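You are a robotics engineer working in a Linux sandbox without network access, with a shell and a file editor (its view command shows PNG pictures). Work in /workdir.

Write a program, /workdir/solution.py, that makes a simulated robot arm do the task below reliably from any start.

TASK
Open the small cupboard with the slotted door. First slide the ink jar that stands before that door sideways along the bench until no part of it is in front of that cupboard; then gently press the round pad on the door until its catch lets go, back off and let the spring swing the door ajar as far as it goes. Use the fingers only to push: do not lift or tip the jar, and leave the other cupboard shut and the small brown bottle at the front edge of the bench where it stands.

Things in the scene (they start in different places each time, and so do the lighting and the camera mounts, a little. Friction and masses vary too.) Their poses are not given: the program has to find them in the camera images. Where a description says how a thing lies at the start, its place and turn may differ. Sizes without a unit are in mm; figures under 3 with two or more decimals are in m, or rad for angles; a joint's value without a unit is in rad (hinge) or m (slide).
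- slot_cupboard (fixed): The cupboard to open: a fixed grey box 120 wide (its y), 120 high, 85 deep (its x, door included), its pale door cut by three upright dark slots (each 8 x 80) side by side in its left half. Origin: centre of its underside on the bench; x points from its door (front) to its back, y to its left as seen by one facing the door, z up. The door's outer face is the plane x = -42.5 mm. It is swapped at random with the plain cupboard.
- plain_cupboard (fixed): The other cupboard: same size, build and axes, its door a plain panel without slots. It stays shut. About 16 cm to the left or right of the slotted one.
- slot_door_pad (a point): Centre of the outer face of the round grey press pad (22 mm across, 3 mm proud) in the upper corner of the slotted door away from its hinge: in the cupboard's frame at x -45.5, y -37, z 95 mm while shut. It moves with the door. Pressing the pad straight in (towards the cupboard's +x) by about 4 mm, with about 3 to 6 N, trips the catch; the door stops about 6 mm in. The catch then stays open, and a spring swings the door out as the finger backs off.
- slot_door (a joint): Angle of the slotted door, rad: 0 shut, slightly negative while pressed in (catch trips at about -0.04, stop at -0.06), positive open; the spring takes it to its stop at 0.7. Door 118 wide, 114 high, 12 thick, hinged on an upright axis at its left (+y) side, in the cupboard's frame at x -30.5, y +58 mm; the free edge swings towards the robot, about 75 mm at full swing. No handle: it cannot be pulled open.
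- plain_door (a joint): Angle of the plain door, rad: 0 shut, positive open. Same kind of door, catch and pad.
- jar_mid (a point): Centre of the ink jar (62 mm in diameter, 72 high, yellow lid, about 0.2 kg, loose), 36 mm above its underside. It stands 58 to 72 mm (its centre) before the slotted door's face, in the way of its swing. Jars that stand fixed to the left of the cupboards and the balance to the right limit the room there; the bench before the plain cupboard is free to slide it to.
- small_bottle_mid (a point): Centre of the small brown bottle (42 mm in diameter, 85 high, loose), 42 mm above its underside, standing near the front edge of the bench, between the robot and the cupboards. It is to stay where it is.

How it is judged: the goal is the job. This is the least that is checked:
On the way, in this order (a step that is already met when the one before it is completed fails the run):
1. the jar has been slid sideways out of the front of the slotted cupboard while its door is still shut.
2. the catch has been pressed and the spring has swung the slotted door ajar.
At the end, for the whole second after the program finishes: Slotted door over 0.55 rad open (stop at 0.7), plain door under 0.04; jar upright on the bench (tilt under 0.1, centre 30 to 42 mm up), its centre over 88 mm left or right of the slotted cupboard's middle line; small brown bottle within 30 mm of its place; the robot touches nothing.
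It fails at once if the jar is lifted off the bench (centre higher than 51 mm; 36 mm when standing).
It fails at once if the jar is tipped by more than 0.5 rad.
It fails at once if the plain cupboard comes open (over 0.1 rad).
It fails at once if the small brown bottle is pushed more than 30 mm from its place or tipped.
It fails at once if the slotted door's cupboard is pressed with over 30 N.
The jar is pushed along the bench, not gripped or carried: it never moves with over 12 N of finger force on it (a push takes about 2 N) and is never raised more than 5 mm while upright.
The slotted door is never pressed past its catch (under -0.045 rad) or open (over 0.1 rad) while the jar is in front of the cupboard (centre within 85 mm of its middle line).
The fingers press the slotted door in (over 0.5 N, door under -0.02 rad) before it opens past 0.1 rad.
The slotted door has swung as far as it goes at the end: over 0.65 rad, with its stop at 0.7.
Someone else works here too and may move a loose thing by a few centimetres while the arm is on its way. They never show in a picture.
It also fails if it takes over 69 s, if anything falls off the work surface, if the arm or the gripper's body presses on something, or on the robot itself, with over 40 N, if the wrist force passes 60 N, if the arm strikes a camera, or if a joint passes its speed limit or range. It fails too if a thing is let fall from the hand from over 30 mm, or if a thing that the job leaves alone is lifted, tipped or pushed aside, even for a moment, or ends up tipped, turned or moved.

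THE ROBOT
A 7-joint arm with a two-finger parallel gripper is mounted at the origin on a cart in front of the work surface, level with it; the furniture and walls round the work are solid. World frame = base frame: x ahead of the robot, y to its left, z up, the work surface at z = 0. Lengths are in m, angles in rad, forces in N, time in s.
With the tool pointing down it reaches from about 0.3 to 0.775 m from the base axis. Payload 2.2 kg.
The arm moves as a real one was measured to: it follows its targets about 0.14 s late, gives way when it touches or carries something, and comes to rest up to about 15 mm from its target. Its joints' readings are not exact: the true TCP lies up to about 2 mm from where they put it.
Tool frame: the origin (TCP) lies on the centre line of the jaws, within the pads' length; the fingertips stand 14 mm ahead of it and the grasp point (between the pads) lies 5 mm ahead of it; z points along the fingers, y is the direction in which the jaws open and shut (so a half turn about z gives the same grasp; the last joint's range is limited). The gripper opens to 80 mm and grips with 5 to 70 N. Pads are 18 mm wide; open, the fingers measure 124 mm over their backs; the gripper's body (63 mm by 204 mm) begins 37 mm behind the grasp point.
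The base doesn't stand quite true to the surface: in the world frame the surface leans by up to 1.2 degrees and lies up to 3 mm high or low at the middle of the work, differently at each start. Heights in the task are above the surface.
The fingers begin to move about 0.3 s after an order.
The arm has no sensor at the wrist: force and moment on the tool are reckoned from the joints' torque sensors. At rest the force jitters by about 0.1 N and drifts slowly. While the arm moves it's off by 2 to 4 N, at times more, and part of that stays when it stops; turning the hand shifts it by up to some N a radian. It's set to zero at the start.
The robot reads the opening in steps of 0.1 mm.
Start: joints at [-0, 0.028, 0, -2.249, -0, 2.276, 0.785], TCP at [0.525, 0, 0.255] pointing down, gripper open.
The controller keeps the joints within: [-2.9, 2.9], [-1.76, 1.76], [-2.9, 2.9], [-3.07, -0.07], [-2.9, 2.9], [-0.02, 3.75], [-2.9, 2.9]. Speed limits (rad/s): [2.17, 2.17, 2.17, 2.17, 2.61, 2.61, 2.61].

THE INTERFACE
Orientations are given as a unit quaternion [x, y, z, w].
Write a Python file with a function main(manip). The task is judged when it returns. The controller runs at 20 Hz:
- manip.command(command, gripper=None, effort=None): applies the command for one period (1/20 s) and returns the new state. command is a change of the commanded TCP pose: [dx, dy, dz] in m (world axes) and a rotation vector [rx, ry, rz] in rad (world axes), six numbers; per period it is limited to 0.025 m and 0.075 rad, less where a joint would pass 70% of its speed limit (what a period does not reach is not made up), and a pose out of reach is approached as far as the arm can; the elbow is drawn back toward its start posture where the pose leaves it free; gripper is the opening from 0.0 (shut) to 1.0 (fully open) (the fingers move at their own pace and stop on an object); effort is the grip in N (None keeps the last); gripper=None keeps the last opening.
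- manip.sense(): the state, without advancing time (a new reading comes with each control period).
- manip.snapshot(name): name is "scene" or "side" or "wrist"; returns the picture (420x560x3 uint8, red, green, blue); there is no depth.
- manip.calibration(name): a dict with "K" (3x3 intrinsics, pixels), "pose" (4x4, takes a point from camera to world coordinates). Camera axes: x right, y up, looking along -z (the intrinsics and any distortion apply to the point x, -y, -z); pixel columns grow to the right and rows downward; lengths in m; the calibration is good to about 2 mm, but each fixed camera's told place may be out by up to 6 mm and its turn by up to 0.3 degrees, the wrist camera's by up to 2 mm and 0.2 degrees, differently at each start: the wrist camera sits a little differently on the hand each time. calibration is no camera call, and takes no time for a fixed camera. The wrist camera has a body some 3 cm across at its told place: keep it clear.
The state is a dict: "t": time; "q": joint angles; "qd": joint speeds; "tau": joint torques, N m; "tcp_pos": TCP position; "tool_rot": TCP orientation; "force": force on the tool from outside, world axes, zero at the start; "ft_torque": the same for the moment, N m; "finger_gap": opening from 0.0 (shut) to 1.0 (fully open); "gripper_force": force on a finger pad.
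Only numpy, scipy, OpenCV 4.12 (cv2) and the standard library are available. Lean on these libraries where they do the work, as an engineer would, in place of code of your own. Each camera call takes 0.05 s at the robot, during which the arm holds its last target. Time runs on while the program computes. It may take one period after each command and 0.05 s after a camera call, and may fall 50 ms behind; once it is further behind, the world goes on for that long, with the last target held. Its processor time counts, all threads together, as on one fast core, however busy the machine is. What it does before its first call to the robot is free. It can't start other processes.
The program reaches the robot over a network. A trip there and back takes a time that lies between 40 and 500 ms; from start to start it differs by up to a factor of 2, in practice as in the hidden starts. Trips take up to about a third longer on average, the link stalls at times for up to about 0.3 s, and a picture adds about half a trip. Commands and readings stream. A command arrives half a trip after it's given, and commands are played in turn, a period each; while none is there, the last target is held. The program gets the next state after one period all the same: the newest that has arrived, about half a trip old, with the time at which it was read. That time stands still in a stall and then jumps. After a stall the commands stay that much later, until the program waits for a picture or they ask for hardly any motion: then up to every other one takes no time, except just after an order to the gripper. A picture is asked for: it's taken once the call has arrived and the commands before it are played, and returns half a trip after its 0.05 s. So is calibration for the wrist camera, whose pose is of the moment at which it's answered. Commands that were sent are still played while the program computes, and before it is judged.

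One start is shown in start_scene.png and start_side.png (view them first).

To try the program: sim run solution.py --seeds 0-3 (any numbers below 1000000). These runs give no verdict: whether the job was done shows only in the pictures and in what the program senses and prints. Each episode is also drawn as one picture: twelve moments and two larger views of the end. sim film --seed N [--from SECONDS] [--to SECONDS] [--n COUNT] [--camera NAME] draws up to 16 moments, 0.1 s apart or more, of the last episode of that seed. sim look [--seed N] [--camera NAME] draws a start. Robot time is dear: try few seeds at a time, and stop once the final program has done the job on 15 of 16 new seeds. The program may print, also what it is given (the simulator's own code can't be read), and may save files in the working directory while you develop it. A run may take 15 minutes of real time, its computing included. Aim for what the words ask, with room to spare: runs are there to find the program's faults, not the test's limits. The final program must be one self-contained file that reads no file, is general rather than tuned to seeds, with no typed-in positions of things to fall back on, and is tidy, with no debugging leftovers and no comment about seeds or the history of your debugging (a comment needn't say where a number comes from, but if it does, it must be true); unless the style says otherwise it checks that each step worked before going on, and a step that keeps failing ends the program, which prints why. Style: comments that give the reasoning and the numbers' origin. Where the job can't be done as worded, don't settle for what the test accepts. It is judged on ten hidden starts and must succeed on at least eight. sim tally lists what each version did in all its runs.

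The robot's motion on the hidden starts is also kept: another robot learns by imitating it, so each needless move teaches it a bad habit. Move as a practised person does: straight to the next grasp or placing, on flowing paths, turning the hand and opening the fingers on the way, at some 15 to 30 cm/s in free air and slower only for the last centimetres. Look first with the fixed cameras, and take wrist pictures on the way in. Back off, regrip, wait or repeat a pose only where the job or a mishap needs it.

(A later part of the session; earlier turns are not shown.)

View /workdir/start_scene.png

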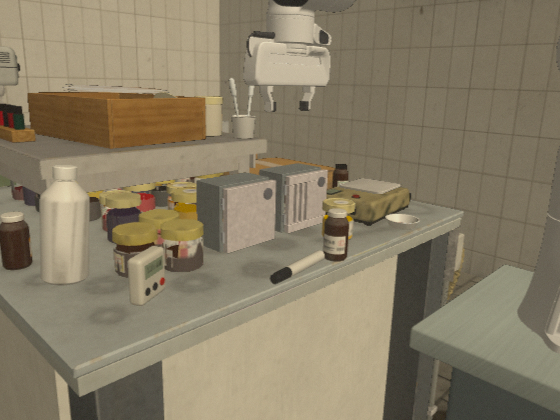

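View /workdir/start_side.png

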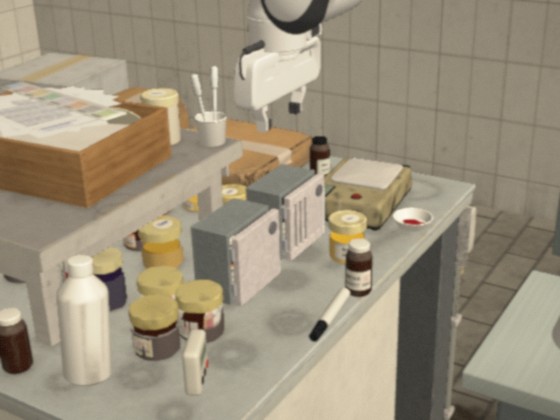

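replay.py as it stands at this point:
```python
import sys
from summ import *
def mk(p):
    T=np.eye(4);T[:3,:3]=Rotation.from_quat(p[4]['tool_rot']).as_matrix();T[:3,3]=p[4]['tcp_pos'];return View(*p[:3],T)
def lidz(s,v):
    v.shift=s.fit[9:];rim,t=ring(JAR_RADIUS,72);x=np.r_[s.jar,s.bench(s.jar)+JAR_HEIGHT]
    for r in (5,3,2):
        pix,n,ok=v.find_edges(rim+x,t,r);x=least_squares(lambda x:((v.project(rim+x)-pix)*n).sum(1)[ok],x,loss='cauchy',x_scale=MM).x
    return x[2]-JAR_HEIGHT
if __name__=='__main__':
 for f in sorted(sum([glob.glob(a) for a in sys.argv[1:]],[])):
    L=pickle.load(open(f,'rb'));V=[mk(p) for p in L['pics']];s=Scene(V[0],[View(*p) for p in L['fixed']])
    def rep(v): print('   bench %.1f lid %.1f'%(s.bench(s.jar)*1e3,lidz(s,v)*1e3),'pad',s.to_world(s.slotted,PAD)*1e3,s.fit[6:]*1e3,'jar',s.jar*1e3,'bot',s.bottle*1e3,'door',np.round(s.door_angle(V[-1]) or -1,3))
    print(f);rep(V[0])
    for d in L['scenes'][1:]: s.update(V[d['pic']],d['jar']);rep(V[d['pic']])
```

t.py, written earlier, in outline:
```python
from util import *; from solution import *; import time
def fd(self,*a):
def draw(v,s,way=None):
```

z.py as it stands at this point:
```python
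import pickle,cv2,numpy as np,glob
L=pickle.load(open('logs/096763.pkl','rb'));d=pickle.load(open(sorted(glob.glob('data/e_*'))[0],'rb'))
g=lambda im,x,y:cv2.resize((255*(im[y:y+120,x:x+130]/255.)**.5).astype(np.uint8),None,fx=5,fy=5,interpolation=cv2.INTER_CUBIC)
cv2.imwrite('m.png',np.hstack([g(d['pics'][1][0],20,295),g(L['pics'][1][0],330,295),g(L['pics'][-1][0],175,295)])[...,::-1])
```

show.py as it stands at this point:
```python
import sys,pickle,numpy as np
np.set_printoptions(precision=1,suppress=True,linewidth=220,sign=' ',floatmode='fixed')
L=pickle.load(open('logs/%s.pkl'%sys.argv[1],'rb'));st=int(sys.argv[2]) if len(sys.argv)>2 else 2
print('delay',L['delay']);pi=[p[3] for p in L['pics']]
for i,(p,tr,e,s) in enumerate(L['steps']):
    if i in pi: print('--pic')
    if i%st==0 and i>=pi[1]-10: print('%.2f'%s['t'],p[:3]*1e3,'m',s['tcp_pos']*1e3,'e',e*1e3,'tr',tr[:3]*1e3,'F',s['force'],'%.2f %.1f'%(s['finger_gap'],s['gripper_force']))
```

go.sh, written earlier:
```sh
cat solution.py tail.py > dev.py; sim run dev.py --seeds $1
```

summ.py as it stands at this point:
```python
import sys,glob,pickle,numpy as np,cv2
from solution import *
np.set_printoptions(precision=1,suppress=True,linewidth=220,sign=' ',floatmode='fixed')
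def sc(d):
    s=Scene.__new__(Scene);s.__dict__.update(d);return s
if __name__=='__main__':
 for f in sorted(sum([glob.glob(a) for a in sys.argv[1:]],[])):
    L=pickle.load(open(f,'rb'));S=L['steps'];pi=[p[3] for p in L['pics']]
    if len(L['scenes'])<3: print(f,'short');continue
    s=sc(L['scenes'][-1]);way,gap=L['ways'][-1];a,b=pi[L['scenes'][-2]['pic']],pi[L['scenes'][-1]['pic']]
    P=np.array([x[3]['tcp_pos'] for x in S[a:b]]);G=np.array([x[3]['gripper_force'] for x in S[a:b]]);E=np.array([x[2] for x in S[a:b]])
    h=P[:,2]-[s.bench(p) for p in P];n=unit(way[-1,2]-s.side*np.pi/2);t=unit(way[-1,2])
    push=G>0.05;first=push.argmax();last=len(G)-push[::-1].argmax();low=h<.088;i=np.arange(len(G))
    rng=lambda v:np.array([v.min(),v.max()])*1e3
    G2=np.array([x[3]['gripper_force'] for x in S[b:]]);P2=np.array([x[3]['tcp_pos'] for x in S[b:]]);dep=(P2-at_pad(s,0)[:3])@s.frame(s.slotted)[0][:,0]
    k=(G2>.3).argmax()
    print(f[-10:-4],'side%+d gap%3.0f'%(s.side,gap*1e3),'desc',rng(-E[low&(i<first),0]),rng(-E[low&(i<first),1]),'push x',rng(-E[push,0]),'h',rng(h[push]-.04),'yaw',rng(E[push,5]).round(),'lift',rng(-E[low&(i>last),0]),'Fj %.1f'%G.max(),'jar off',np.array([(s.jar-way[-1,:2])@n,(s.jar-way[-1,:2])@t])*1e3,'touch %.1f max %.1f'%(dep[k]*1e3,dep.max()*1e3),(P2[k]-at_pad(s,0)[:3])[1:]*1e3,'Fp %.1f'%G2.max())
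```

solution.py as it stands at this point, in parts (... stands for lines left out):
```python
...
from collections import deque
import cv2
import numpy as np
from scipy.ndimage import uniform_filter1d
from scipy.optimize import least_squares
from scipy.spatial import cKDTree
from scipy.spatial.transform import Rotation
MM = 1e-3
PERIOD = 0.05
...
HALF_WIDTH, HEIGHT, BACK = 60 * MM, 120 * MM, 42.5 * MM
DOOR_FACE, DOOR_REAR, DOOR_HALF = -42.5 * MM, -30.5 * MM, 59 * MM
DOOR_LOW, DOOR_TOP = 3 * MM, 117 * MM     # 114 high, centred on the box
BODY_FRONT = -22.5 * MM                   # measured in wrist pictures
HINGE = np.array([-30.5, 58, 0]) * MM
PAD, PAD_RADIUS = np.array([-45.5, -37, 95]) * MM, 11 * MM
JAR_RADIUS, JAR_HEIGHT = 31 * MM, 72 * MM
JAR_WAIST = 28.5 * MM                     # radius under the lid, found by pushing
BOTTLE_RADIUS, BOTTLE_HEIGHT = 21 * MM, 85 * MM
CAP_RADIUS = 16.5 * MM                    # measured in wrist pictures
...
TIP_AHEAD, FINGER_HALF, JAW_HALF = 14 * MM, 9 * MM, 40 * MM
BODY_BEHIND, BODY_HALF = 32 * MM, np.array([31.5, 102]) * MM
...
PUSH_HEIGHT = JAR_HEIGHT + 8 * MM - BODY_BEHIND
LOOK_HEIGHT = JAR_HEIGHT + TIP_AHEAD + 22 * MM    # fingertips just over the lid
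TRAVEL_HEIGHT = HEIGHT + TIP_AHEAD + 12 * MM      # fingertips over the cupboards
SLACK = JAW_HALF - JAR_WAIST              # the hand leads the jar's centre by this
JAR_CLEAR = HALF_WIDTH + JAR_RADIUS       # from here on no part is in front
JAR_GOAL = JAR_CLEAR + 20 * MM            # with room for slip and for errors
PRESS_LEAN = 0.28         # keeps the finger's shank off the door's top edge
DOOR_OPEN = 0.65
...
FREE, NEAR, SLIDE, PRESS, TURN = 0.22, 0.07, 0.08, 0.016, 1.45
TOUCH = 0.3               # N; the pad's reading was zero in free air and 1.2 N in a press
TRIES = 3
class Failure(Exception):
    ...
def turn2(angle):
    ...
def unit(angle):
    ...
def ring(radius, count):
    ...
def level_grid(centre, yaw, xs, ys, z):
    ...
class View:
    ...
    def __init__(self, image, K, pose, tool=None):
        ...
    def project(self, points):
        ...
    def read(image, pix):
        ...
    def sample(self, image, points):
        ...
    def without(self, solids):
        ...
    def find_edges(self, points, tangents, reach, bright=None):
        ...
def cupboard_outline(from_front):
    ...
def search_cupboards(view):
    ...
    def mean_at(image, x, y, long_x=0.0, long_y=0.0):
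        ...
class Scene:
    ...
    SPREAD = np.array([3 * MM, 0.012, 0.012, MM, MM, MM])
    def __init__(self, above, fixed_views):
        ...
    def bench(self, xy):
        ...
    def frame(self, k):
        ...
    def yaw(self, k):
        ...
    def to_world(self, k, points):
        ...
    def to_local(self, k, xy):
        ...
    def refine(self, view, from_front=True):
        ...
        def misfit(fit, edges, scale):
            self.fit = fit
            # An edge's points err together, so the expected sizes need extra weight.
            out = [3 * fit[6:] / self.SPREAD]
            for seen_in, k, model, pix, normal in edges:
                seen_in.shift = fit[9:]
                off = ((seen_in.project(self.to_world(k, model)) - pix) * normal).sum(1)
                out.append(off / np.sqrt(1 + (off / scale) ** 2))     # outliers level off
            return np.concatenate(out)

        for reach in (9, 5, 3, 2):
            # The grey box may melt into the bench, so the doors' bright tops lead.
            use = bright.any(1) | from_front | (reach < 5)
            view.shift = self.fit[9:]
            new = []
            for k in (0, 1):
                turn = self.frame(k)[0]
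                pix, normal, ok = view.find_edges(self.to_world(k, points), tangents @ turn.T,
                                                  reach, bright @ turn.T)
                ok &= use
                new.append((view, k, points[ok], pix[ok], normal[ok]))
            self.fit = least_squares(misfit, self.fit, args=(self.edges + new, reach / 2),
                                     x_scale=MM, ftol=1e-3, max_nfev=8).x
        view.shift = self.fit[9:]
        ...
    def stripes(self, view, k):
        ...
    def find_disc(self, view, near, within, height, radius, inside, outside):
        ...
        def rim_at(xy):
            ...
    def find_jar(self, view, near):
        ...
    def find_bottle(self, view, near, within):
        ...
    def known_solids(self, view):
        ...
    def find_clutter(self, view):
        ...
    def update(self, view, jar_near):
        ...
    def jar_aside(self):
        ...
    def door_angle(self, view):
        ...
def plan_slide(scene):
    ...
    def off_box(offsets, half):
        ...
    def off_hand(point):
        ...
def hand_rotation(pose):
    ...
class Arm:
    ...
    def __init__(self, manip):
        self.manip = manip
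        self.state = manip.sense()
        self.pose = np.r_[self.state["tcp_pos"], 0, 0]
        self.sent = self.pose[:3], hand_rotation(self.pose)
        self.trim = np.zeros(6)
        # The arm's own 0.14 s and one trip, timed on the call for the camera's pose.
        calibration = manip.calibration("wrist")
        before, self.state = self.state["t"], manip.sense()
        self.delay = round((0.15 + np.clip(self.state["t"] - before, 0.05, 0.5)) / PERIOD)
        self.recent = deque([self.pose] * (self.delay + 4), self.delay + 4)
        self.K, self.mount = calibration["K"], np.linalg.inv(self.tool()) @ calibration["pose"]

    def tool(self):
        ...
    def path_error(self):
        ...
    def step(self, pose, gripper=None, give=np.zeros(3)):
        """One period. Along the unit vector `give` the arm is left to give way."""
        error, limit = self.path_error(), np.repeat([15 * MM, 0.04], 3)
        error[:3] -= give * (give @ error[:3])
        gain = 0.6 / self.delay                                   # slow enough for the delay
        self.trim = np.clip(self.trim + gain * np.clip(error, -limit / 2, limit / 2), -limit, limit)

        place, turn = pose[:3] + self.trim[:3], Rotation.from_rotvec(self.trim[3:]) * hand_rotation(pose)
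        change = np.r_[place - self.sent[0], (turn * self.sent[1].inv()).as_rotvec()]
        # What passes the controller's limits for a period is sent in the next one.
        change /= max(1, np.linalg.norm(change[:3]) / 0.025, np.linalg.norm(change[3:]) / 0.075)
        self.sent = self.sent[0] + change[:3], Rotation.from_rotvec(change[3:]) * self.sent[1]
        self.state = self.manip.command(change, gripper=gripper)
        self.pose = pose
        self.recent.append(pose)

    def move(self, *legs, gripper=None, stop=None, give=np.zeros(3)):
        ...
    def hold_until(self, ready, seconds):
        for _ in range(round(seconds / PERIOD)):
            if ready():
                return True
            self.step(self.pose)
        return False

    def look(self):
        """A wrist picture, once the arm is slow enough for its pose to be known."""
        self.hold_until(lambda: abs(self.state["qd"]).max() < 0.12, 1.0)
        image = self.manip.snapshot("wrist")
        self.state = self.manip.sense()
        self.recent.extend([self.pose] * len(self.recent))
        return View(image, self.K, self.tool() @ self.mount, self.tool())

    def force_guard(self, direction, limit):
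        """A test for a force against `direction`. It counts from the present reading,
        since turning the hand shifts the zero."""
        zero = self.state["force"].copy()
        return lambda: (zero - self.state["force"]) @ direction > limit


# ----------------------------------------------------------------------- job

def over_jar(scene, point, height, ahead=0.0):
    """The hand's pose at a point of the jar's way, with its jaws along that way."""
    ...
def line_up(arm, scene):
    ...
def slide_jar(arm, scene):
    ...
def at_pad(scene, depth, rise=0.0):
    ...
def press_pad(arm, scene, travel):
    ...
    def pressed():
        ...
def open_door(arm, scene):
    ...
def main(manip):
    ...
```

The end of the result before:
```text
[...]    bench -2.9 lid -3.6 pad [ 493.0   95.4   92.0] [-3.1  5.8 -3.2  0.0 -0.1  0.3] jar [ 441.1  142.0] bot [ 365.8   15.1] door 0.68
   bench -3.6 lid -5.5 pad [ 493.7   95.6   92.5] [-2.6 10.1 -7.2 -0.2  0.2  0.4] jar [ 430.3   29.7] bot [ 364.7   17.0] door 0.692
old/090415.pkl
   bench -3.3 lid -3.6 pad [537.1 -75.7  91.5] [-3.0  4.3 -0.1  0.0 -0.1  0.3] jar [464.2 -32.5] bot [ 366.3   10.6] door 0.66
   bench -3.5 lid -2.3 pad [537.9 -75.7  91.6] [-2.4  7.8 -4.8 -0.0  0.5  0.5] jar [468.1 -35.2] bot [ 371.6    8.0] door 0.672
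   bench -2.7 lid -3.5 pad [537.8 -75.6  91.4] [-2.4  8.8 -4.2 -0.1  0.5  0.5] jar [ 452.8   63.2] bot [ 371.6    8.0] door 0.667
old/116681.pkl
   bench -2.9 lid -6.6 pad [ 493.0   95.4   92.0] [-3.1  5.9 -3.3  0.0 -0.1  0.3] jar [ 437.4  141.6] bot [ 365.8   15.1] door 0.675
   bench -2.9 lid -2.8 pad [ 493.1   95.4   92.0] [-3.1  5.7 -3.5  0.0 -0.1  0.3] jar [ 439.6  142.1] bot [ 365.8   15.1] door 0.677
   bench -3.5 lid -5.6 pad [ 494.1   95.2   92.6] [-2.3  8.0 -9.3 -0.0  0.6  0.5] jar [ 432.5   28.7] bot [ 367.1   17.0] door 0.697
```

```bash
cd /workdir; cat > z.py <<'E'
from replay import *
from t import draw
out=[]
for f in ('logs/111514.pkl','logs/116681.pkl'):
    L=pickle.load(open(f,'rb'));V=[mk(p) for p in L['pics']];s=Scene(V[0],[View(*p) for p in L['fixed']])
    for k in (1,2):
        v=V[k];s.jar=s.find_jar(v,L['scenes'][k]['jar']);w=v.without(s.known_solids(v))
        im=cv2.resize(np.nan_to_num(w.rgb*.5)+v.rgb*.5,None,fx=3,fy=3,interpolation=cv2.INTER_CUBIC).clip(0,255).astype(np.uint8)
        for c in (0,1):
            for p in v.project(s.to_world(c,cupboard_outline(True)[0])): cv2.circle(im,tuple((p*3+1).round().astype(int).tolist()),2,(255,0,0),-1)
        out.append(im[840:])
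cv2.imwrite('m.png',np.vstack(out)[...,::-1])
E
python3 z.py
```

View /workdir/m.png

```text
c56 c125 c61 c60 c62 c141 c64 c59
```

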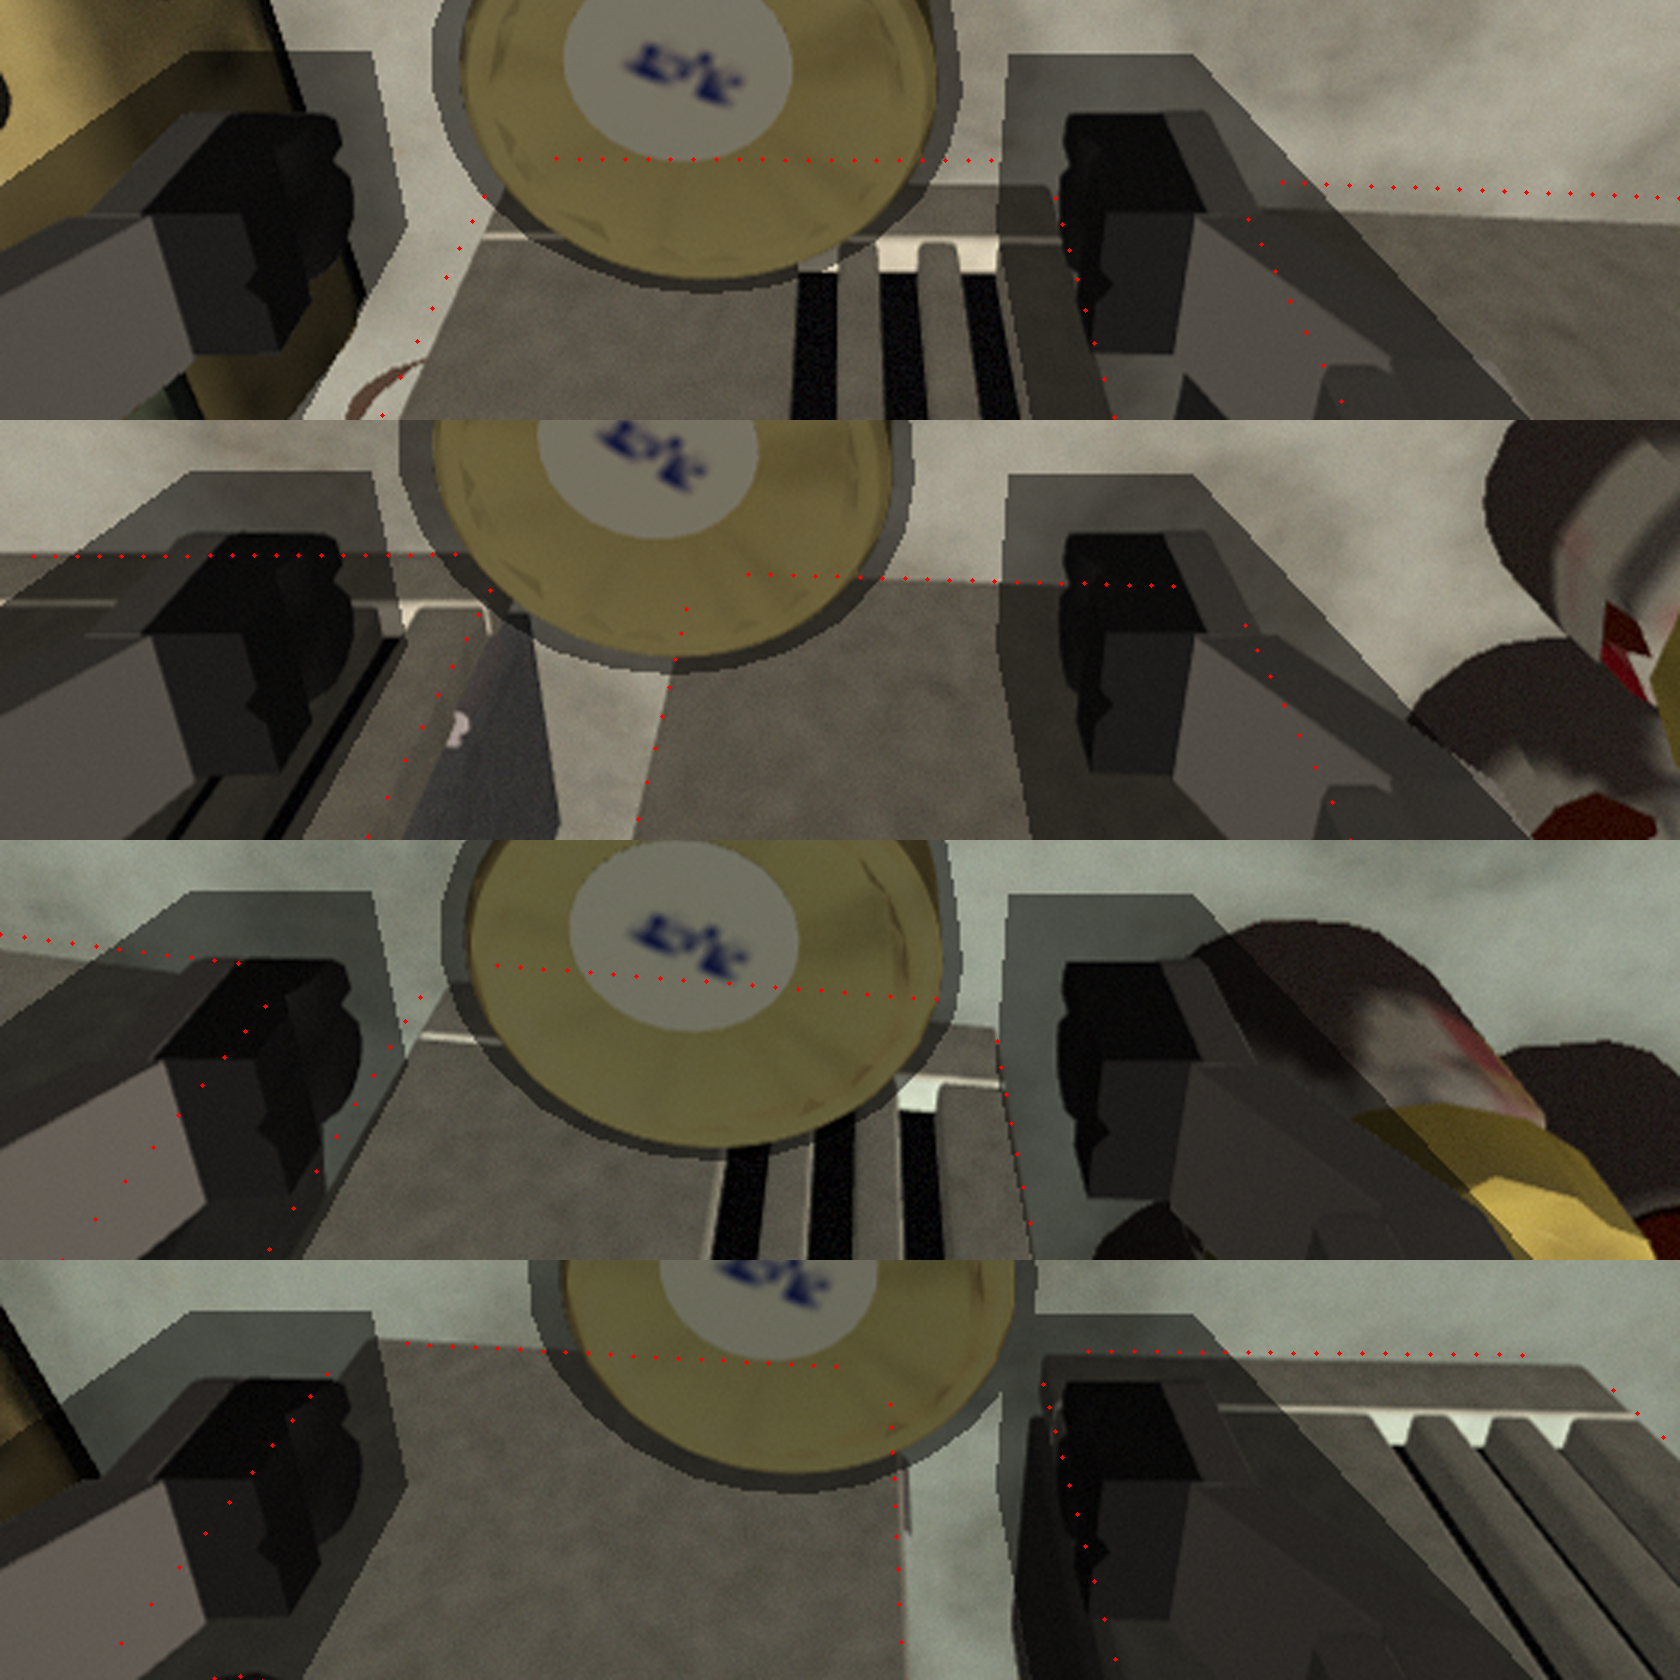

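```bash
cd /workdir; python3 - <<'E'
s=open('solution.py').read()
a=s.index('    def look(self)');b=s.index('    def force_guard')
s=s[:a]+'''    def look(self):
        """A wrist picture. Its pose comes from the joint readings, which are not of
        quite the same moment, so the hand first comes to rest, untrimmed."""
        for _ in range(30):
            if self.idle >= self.delay and abs(self.state["qd"]).max() < 0.02:
                break
            self.state = self.manip.command(np.zeros(6))
            self.idle += 1
        image = self.manip.snapshot("wrist")
        self.state = self.manip.sense()
        self.recent.extend([self.pose] * len(self.recent))
        return View(image, self.K, self.tool() @ self.mount, self.tool())

'''+s[b:]
s=s.replace("        self.pose = pose\n        self.recent.append","        self.pose, self.idle = pose, 0\n        self.recent.append")
s=s.replace("        self.recent = deque(","        self.idle = self.delay                                    # periods without a change of target\n        self.recent = deque(")
s=s.replace("        view.shift = self.fit[9:]\n        self.jar = self.find_jar(view, jar_near)","        view.shift = self.fit[9:]\n        self.jar = self.find_jar(view, jar_near)")
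open('solution.py','w').write(s)
t=open('summ.py').read()
t=t.replace("rng=lambda v:np.array([v.min(),v.max()])*1e3","rng=lambda v:np.array([v.min(),v.max()] if len(v) else [np.nan])*1e3")
open('summ.py','w').write(t)
E
rm logs/*; for o in 3 -3; do cat solution.py tail.py > dev.py; cat >> dev.py <<E
_oj=over_jar
def over_jar(sc,p,h,a=0.):
    r=_oj(sc,p,h,a)
    if h<LOOK_HEIGHT: r[0]+=$o*MM
    return r
E
sim run dev.py --seeds 3; mv logs/111514.pkl old/111514$o.pkl; python3 summ.py old/111514$o.pkl; done; bash go.sh 3; python3 summ.py 'logs/*'
```

```text
seed 3: ran (15.4 s, 0.39 s of it while the program computed)
  peaks (forces smoothed over 0.04 s; joint_speed as a share of its limit): {'wrist_N': 6.19, 'joint_speed': 0.59}
  printed:
    tag 111514
      scene t=0.6 jar [462.  -52.5] bottle [367.2  34.1] z [-3.2  1.6 -1.9  0.  -0.1  0.3]
      scene t=3.8 jar [458.1 -52.6] bottle [367.2  34.1] z [-0.7  5.2 -6.3 -0.1  0.5  0.3]
    jar at [ 0.4581 -0.0526], -7 mm aside; least gap 38 mm
      scene t=8.9 jar [453.4  60.3] bottle [367.2  34.1] z [-1.1  7.7 -6.1 -0.2  0.5  0.3]
    jar slid to [0.4534 0.0603], 107 mm aside
    door open by 0.71 rad
    done: the jar is aside and the slotted door stands open
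seed 3 drawn, picture: /workdir/pics/film_27_3.png
1 run
115143 side+1 gap 38 desc [-2.8  3.0] [-1.6  2.5] push x [-4.3  5.2] h [  6.6  10.0] yaw [-22.0   2.0] lift [-4.6  6.4] Fj 0.5 jar off [-4.0 -4.6] touch 0.4 max 7.7 [ 0.2  0.2] Fp 2.7
seed 3: ran (15.5 s, 0.45 s of it while the program computed)
  peaks (forces smoothed over 0.04 s; joint_speed as a share of its limit): {'wrist_N': 6.24, 'joint_speed': 0.59}
  printed:
    tag 111514
      scene t=0.6 jar [462.  -52.5] bottle [367.2  34.1] z [-3.2  1.6 -1.9  0.  -0.1  0.3]
      scene t=3.8 jar [458.1 -52.6] bottle [367.2  34.1] z [-0.7  5.2 -6.3 -0.1  0.5  0.3]
    jar at [ 0.4581 -0.0526], -7 mm aside; least gap 38 mm
      scene t=8.9 jar [462.1  60.7] bottle [363.8  36.6] z [-1.   7.2 -6.2 -0.2  0.5  0.3]
    jar slid to [0.4621 0.0607], 107 mm aside
    door open by 0.71 rad
    done: the jar is aside and the slotted door stands open
seed 3 drawn, picture: /workdir/pics/film_28_3.png
1 run
1514-3 side+1 gap 38 desc [-4.8  1.7] [-1.2  1.9] push x [-1.8  1.3] h [  7.3  11.9] yaw [-22.0   2.0] lift [-0.4  6.7] Fj 0.3 jar off [ 4.6 -4.3] touch 0.5 max 7.7 [ 0.4  0.3] Fp 2.7
seed 3: ran (15.25 s, 0.42 s of it while the program computed)
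  peaks (forces smoothed over 0.04 s; joint_speed as a share of its limit): {'wrist_N': 6.24, 'joint_speed': 0.59}
  printed:
    tag 111514
      scene t=0.6 jar [462.  -52.5] bottle [367.2  34.1] z [-3.2  1.6 -1.9  0.  -0.1  0.3]
      scene t=3.8 jar [458.1 -52.6] bottle [367.2  34.1] z [-0.7  5.2 -6.3 -0.1  0.5  0.3]
    jar at [ 0.4581 -0.0526], -7 mm aside; least gap 38 mm
      scene t=8.9 jar [457.3  60.9] bottle [367.2  34.1] z [-1.   7.5 -6.1 -0.2  0.5  0.3]
    jar slid to [0.4573 0.0609], 107 mm aside
    door open by 0.71 rad
    done: the jar is aside and the slotted door stands open
seed 3 drawn, picture: /workdir/pics/film_29_3.png
1 run
111514 side+1 gap 38 desc [-3.9  1.6] [-1.3  2.3] push x [-2.5  3.7] h [  6.9  10.7] yaw [-22.0   2.0] lift [-2.1  5.4] Fj 2.6 jar off [-0.2 -3.9] touch 0.5 max 7.7 [ 1.0  0.3] Fp 2.6
```

```bash
cd /workdir; python3 show.py 111514 1 | sed -n 10,125p | cut -c1-170 | awk 'NR<14 || NR>72'; sed -i "s#'logs/116681.pkl'#'old/111514-3.pkl'#" z.py; python3 z.py; python3 replay.py 'logs/*'
```

View /workdir/m.png

```text
3.03 [462.0 -52.5 107.9] m [463.4 -52.2 140.8] e [-0.0  0.8 -0.2 -0.6  2.9  0.1] tr [ 0.0  0.6 -1.4] F [-2.2 -2.7 -1.9] 1.00 0.0
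3.09 [462.0 -52.5 105.3] m [462.2 -52.5 134.7] e [ 0.4  0.4 -0.1 -1.1  4.5 -8.4] tr [ 0.0  0.7 -1.4] F [-3.0 -4.5 -2.3] 1.00 0.0
3.13 [462.0 -52.5 104.4] m [461.5 -52.4 129.7] e [ 0.7  0.1 -0.7 -1.8  5.0 -3.6] tr [ 0.0  0.8 -1.4] F [-3.1 -5.4 -1.1] 1.00 0.0
--pic
4.02 [461.7 -52.5 103.8] m [458.5 -50.2 100.7] e [ 3.6 -2.3  3.8 -7.3 -3.6 21.0] tr [ 0.5  0.5 -1.0] F [-3.5 -3.6 -2.0] 1.00 0.0
4.07 [461.1 -52.5 102.5] m [458.5 -50.2 100.7] e [ 3.6 -2.3  3.7 -7.3 -3.6 20.9] tr [ 0.9  0.2 -0.5] F [-3.5 -3.7 -2.0] 1.00 0.0
4.12 [460.3 -52.6 100.6] m [458.5 -50.2 100.7] e [ 3.3 -2.3  3.1 -7.3 -3.6 20.4] tr [ 1.3 -0.1 -0.1] F [-3.6 -3.7 -1.9] 1.00 0.0
4.17 [459.6 -52.6  98.0] m [458.5 -50.2 100.7] e [ 2.6 -2.3  1.8 -7.3 -3.4 18.9] tr [ 1.7 -0.3  0.3] F [-3.4 -3.6 -1.9] 1.00 0.0
4.22 [458.8 -52.6  94.7] m [458.6 -50.2 100.8] e [ 1.7 -2.3 -0.2 -7.2 -2.8 17.0] tr [ 2.0 -0.6  0.5] F [-3.4 -3.5 -1.8] 1.00 0.0
4.26 [458.3 -52.6  91.3] m [458.8 -50.2 100.8] e [ 1.5 -2.3 -0.2 -7.1 -2.0 16.2] tr [ 2.2 -0.9  0.5] F [-3.4 -3.3 -1.8] 1.00 0.0
4.32 [458.1 -52.6  87.8] m [459.1 -50.3 100.9] e [ 1.3 -2.3 -0.3 -6.9 -0.6 15.2] tr [ 2.4 -1.2  0.4] F [-3.9 -3.3 -1.9] 1.00 0.0
4.37 [458.1 -52.6  84.3] m [459.4 -50.3 100.6] e [ 0.9 -2.3 -0.0 -6.4  1.0 14.1] tr [ 2.6 -1.4  0.4] F [-4.2 -4.0 -1.1] 1.00 0.0
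4.42 [458.1 -52.6  80.8] m [459.7 -50.3  99.7] e [ 0.3 -2.2 -0.2 -5.7  2.7 12.3] tr [ 2.7 -1.7  0.4] F [-4.6 -3.8 -0.8] 1.00 0.0
7.42 [ 457.5   62.2   48.5] m [ 455.2   71.2   45.5] e [ 2.3  0.5  1.9  2.7 -0.7 -0.0] tr [-1.0 -3.3 -0.8] F [-3.1 -3.6 -2.3] 1.00 0.0
7.46 [ 457.5   61.2   48.7] m [ 455.3   69.9   45.5] e [ 2.1  0.1  2.1  3.5 -0.5  2.3] tr [-0.7 -3.2 -0.6] F [-3.4 -3.7 -2.6] 1.00 0.0
7.52 [ 457.5   60.9   48.7] m [ 455.6   68.0   45.5] e [ 1.8  0.2  2.3  4.8 -0.4  5.6] tr [-0.5 -3.2 -0.4] F [-2.9 -3.9 -3.1] 1.00 0.0
7.57 [ 457.5   60.9   50.3] m [ 455.9   66.4   45.5] e [ 1.6  0.5  2.5  5.6 -0.3  8.6] tr [-0.3 -3.2 -0.1] F [-1.8 -4.4 -2.2] 1.00 0.0
7.62 [ 457.5   61.1   53.3] m [ 456.1   64.8   45.5] e [ 1.3  0.1  2.7  6.1 -0.2 11.9] tr [-0.1 -3.1  0.2] F [-2.4 -4.0 -2.0] 1.00 0.0
7.67 [ 457.5   61.2   57.9] m [ 456.3   63.3   45.5] e [ 1.2  0.3  2.9  6.4 -0.3 14.9] tr [ 0.1 -3.1  0.5] F [-1.7 -3.2 -0.8] 1.00 0.0
7.71 [ 457.5   61.4   64.1] m [ 456.5   62.3   45.5] e [ 1.0  0.3  3.0  6.3 -0.2 17.1] tr [ 0.2 -3.1  0.9] F [-1.9 -3.1 -1.1] 1.00 0.0
7.77 [ 457.5   61.7   71.8] m [ 456.6   61.2   45.5] e [ 0.9  0.4  3.1  6.4 -0.2 18.7] tr [ 0.4 -3.0  1.2] F [-2.4 -3.3 -2.2] 1.00 0.0
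7.82 [ 457.5   62.0   79.5] m [ 456.7   60.5   45.6] e [ 0.7  0.4  3.1  6.3 -0.1 19.1] tr [ 0.5 -3.0  1.6] F [-2.4 -3.2 -2.2] 1.00 0.0
7.87 [ 457.5   62.2   87.2] m [ 457.1   60.2   46.2] e [  0.3   0.7   2.5   6.1   1.2  18.4] tr [ 0.5 -2.9  2.0] F [-2.2 -3.1 -2.6] 1.00 0.0
7.92 [ 457.5   62.5   94.2] m [ 458.2   60.1   47.9] e [-0.7  0.8  0.8  5.7  4.6 17.2] tr [ 0.6 -2.9  2.3] F [-2.2 -4.1 -3.0] 1.00 0.0
7.96 [ 457.5   62.6   99.6] m [ 459.1   60.2   50.3] e [-1.6  0.8  0.0  5.5  6.9 15.8] tr [ 0.5 -2.8  2.4] F [-2.4 -3.1 -2.8] 1.00 0.0
8.02 [ 457.5   62.8  103.5] m [ 460.4   60.3   55.3] e [-2.9  0.8 -0.1  5.6  8.3 13.3] tr [ 0.3 -2.7  2.4] F [-2.7 -3.8 -2.0] 1.00 0.0
8.06 [ 457.5   62.9  105.9] m [ 461.4   60.4   60.2] e [-3.9  0.9  0.2  5.9  8.7 11.3] tr [-0.0 -2.6  2.4] F [-3.3 -4.2 -2.2] 1.00 0.0
8.12 [ 457.5   62.9  106.7] m [ 462.9   60.4   68.7] e [-5.4  1.2  0.1  6.4  9.3  8.3] tr [-0.5 -2.5  2.4] F [-3.4 -4.2 -2.0] 1.00 0.0
--pic
9.07 [ 457.8   61.2  106.7] m [ 461.8   60.5  104.4] e [-4.4  2.4  2.3  8.1 10.6 -6.0] tr [-1.0 -2.2  2.7] F [-2.7 -2.0 -2.7] 1.00 0.0
9.12 [ 458.6   57.7  106.6] m [ 461.8   60.4  104.4] e [-4.4  2.5  2.3  8.1 10.6 -6.0] tr [-1.6 -1.9  2.9] F [-2.7 -2.1 -2.7] 1.00 0.0
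9.18 [ 459.8   52.6  106.5] m [ 461.8   60.5  104.4] e [-4.0  0.7  2.3  8.6  7.3 -6.1] tr [-2.1 -1.6  3.2] F [-2.8 -2.1 -2.6] 1.00 0.0
9.22 [ 461.3   45.7  106.4] m [ 461.8   60.4  104.4] e [-3.7 -0.6  2.2  8.9  4.7 -6.7] tr [-2.6 -1.5  3.5] F [-2.9 -1.8 -2.4] 1.00 0.0
9.28 [ 463.3   37.1  106.2] m [ 461.8   59.7  104.4] e [-3.5 -0.6  2.3  9.1  3.2 -7.5] tr [-3.0 -1.6  3.8] F [-3.2 -2.0 -2.4] 1.00 0.0
9.32 [ 465.2   28.6  106.0] m [ 461.9   58.2  104.3] e [-3.3 -0.5  2.3  8.6  0.8 -8.3] tr [-3.4 -1.6  4.0] F [-3.7 -1.1 -2.5] 1.00 0.0
9.38 [ 467.1   20.0  105.8] m [ 462.6   55.4  104.3] e [-3.3 -0.8  2.3  7.2 -0.8 -8.9] tr [-3.8 -1.7  4.3] F [-3.8 -1.8 -3.4] 1.00 0.0
9.43 [ 469.1   11.4  105.7] m [ 463.9   51.0  104.4] e [-3.5 -1.2  2.1  5.1 -1.5 -9.3] tr [-4.2 -1.8  4.6] F [-2.8 -2.4 -1.8] 1.00 0.0
9.47 [ 471.0    2.8  105.5] m [ 465.5   45.0  104.4] e [-3.8 -0.9  1.9  3.0 -1.5 -9.1] tr [-4.7 -1.9  4.8] F [-2.9 -2.6 -1.6] 0.97 0.0
9.53 [473.0  -5.8 105.3] m [ 467.2   37.3  104.5] e [-3.9 -0.2  1.7  1.2 -1.1 -8.4] tr [-5.1 -2.1  5.1] F [-2.7 -1.7 -1.1] 0.91 0.0
9.57 [474.9 -14.3 105.1] m [ 468.8   28.5  104.6] e [-3.2 -1.6  1.4 -0.4 -6.0 -7.3] tr [-5.6 -2.1  5.3] F [-2.7 -3.0 -3.0] 0.85 0.0
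9.62 [476.8 -22.9 104.9] m [ 470.4   18.9  104.8] e [-2.8 -0.6  1.0 -1.7 -6.7 -5.7] tr [-6.0 -2.3  5.4] F [-2.5 -3.2 -1.8] 0.79 0.0
9.67 [478.8 -31.5 104.8] m [ 471.5   10.7  105.0] e [-2.0 -1.0  0.7 -2.9 -9.6 -4.4] tr [-6.3 -2.3  5.5] F [-2.3 -3.5 -1.9] 0.74 0.0
9.72 [480.7 -40.1 104.6] m [473.0  -0.8 105.5] e [-1.2  0.1 -0.1 -4.1 -9.9 -2.4] tr [-6.5 -2.5  5.6] F [-1.2 -4.1 -1.7] 0.67 0.0
9.78 [482.7 -48.7 104.4] m [474.2 -10.3 106.0] e [ -0.1  -0.7  -0.8  -5.5 -12.7  -1.0] tr [-6.7 -2.4  5.6] F [-2.8 -2.9 -2.6] 0.61 0.0
9.82 [484.6 -57.3 104.2] m [475.3 -19.4 106.8] e [  0.8  -0.1  -1.7  -6.5 -11.7   0.3] tr [-6.7 -2.5  5.5] F [-2.3 -4.0 -2.3] 0.55 0.0
9.88 [486.5 -65.8 104.1] m [476.4 -28.2 107.7] e [  1.6   0.2  -2.8  -7.3 -10.3   1.1] tr [-6.6 -2.5  5.3] F [-2.5 -3.6 -1.2] 0.49 0.0
9.93 [488.8 -72.7 103.9] m [477.4 -36.9 108.8] e [ 2.5  0.2 -4.1 -7.9 -8.6  1.8] tr [-6.4 -2.5  5.0] F [-2.2 -3.9 -0.8] 0.42 0.0
9.97 [491.4 -77.8 103.8] m [478.3 -44.1 109.8] e [ 3.2  0.5 -5.3 -7.9 -6.5  2.1] tr [-6.1 -2.5  4.5] F [-3.7 -3.9 -1.3] 0.37 0.0
10.03 [494.2 -81.3 103.8] m [479.6 -54.3 111.2] e [ 4.2  0.5 -6.9 -7.7 -4.6  2.5] tr [-5.7 -2.4  3.8] F [-2.2 -2.0 -2.4] 0.30 0.0
10.07 [497.4 -83.0 103.7] m [480.8 -63.0 112.2] e [ 4.9  0.6 -8.0 -7.0 -3.6  2.8] tr [-5.2 -2.4  3.0] F [-3.2 -3.1 -3.0] 0.24 0.0
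10.12 [500.9 -83.0 103.8] m [482.0 -71.0 112.6] e [ 5.4  2.4 -8.6 -5.0 -0.8  3.3] tr [-4.6 -2.3  2.1] F [-1.8 -3.9 -0.8] 0.17 0.0
10.18 [503.8 -82.9 103.8] m [482.9 -77.8 112.5] e [ 6.9  3.0 -8.7 -3.9 -0.7  4.0] tr [-4.0 -2.0  1.2] F [-2.2 -5.2 -1.3] 0.11 0.0
10.22 [506.0 -82.9 103.8] m [483.5 -82.8 111.9] e [ 7.9  5.0 -8.0 -1.9  1.6  5.4] tr [-3.2 -1.7  0.3] F [-3.1 -5.6 -2.5] 0.05 0.0
10.28 [507.5 -82.9 103.8] m [484.4 -86.0 110.9] e [ 8.1  6.8 -7.1 -0.3  3.8  6.6] tr [-2.3 -1.1 -0.6] F [-3.3 -5.8 -2.7] 0.02 0.0
10.32 [508.3 -82.9 103.8] m [486.1 -87.3 109.9] e [ 7.5  6.8 -6.1 -0.2  3.8  7.4] tr [-1.4 -0.2 -1.4] F [-3.9 -4.4 -2.8] 0.01 0.0
10.38 [508.4 -82.9 103.8] m [488.6 -87.4 109.0] e [ 5.6  6.1 -5.2 -0.6  3.9  6.6] tr [-0.5  0.6 -2.2] F [-3.9 -4.0 -3.5] 0.01 0.0
10.42 [508.6 -82.9 103.8] m [491.0 -86.9 108.3] e [ 3.2  5.6 -4.5 -0.7  4.9  5.0] tr [-0.5  1.3 -2.8] F [-4.7 -2.8 -3.3] 0.01 0.0
c56 c125 c60 c59 c56 c125 c60 c61 logs/111514.pkl
   bench -3.6 lid -9.6 pad [527.3 -84.9  91.5] [-3.2  1.6 -1.9  0.0 -0.1  0.3] jar [462.0 -52.5] bot [ 367.2   34.1] door 0.707
   bench -1.9 lid -5.1 pad [527.9 -83.2  93.4] [-0.7  5.2 -6.3 -0.1  0.5  0.3] jar [457.9 -52.8] bot [ 367.2   34.1] door 0.72
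   bench -1.5 lid -4.3 pad [527.9 -83.4  92.9] [-1.0  7.5 -6.1 -0.2  0.5  0.3] jar [ 457.2   60.9] bot [ 367.2   34.1] door 0.715
```

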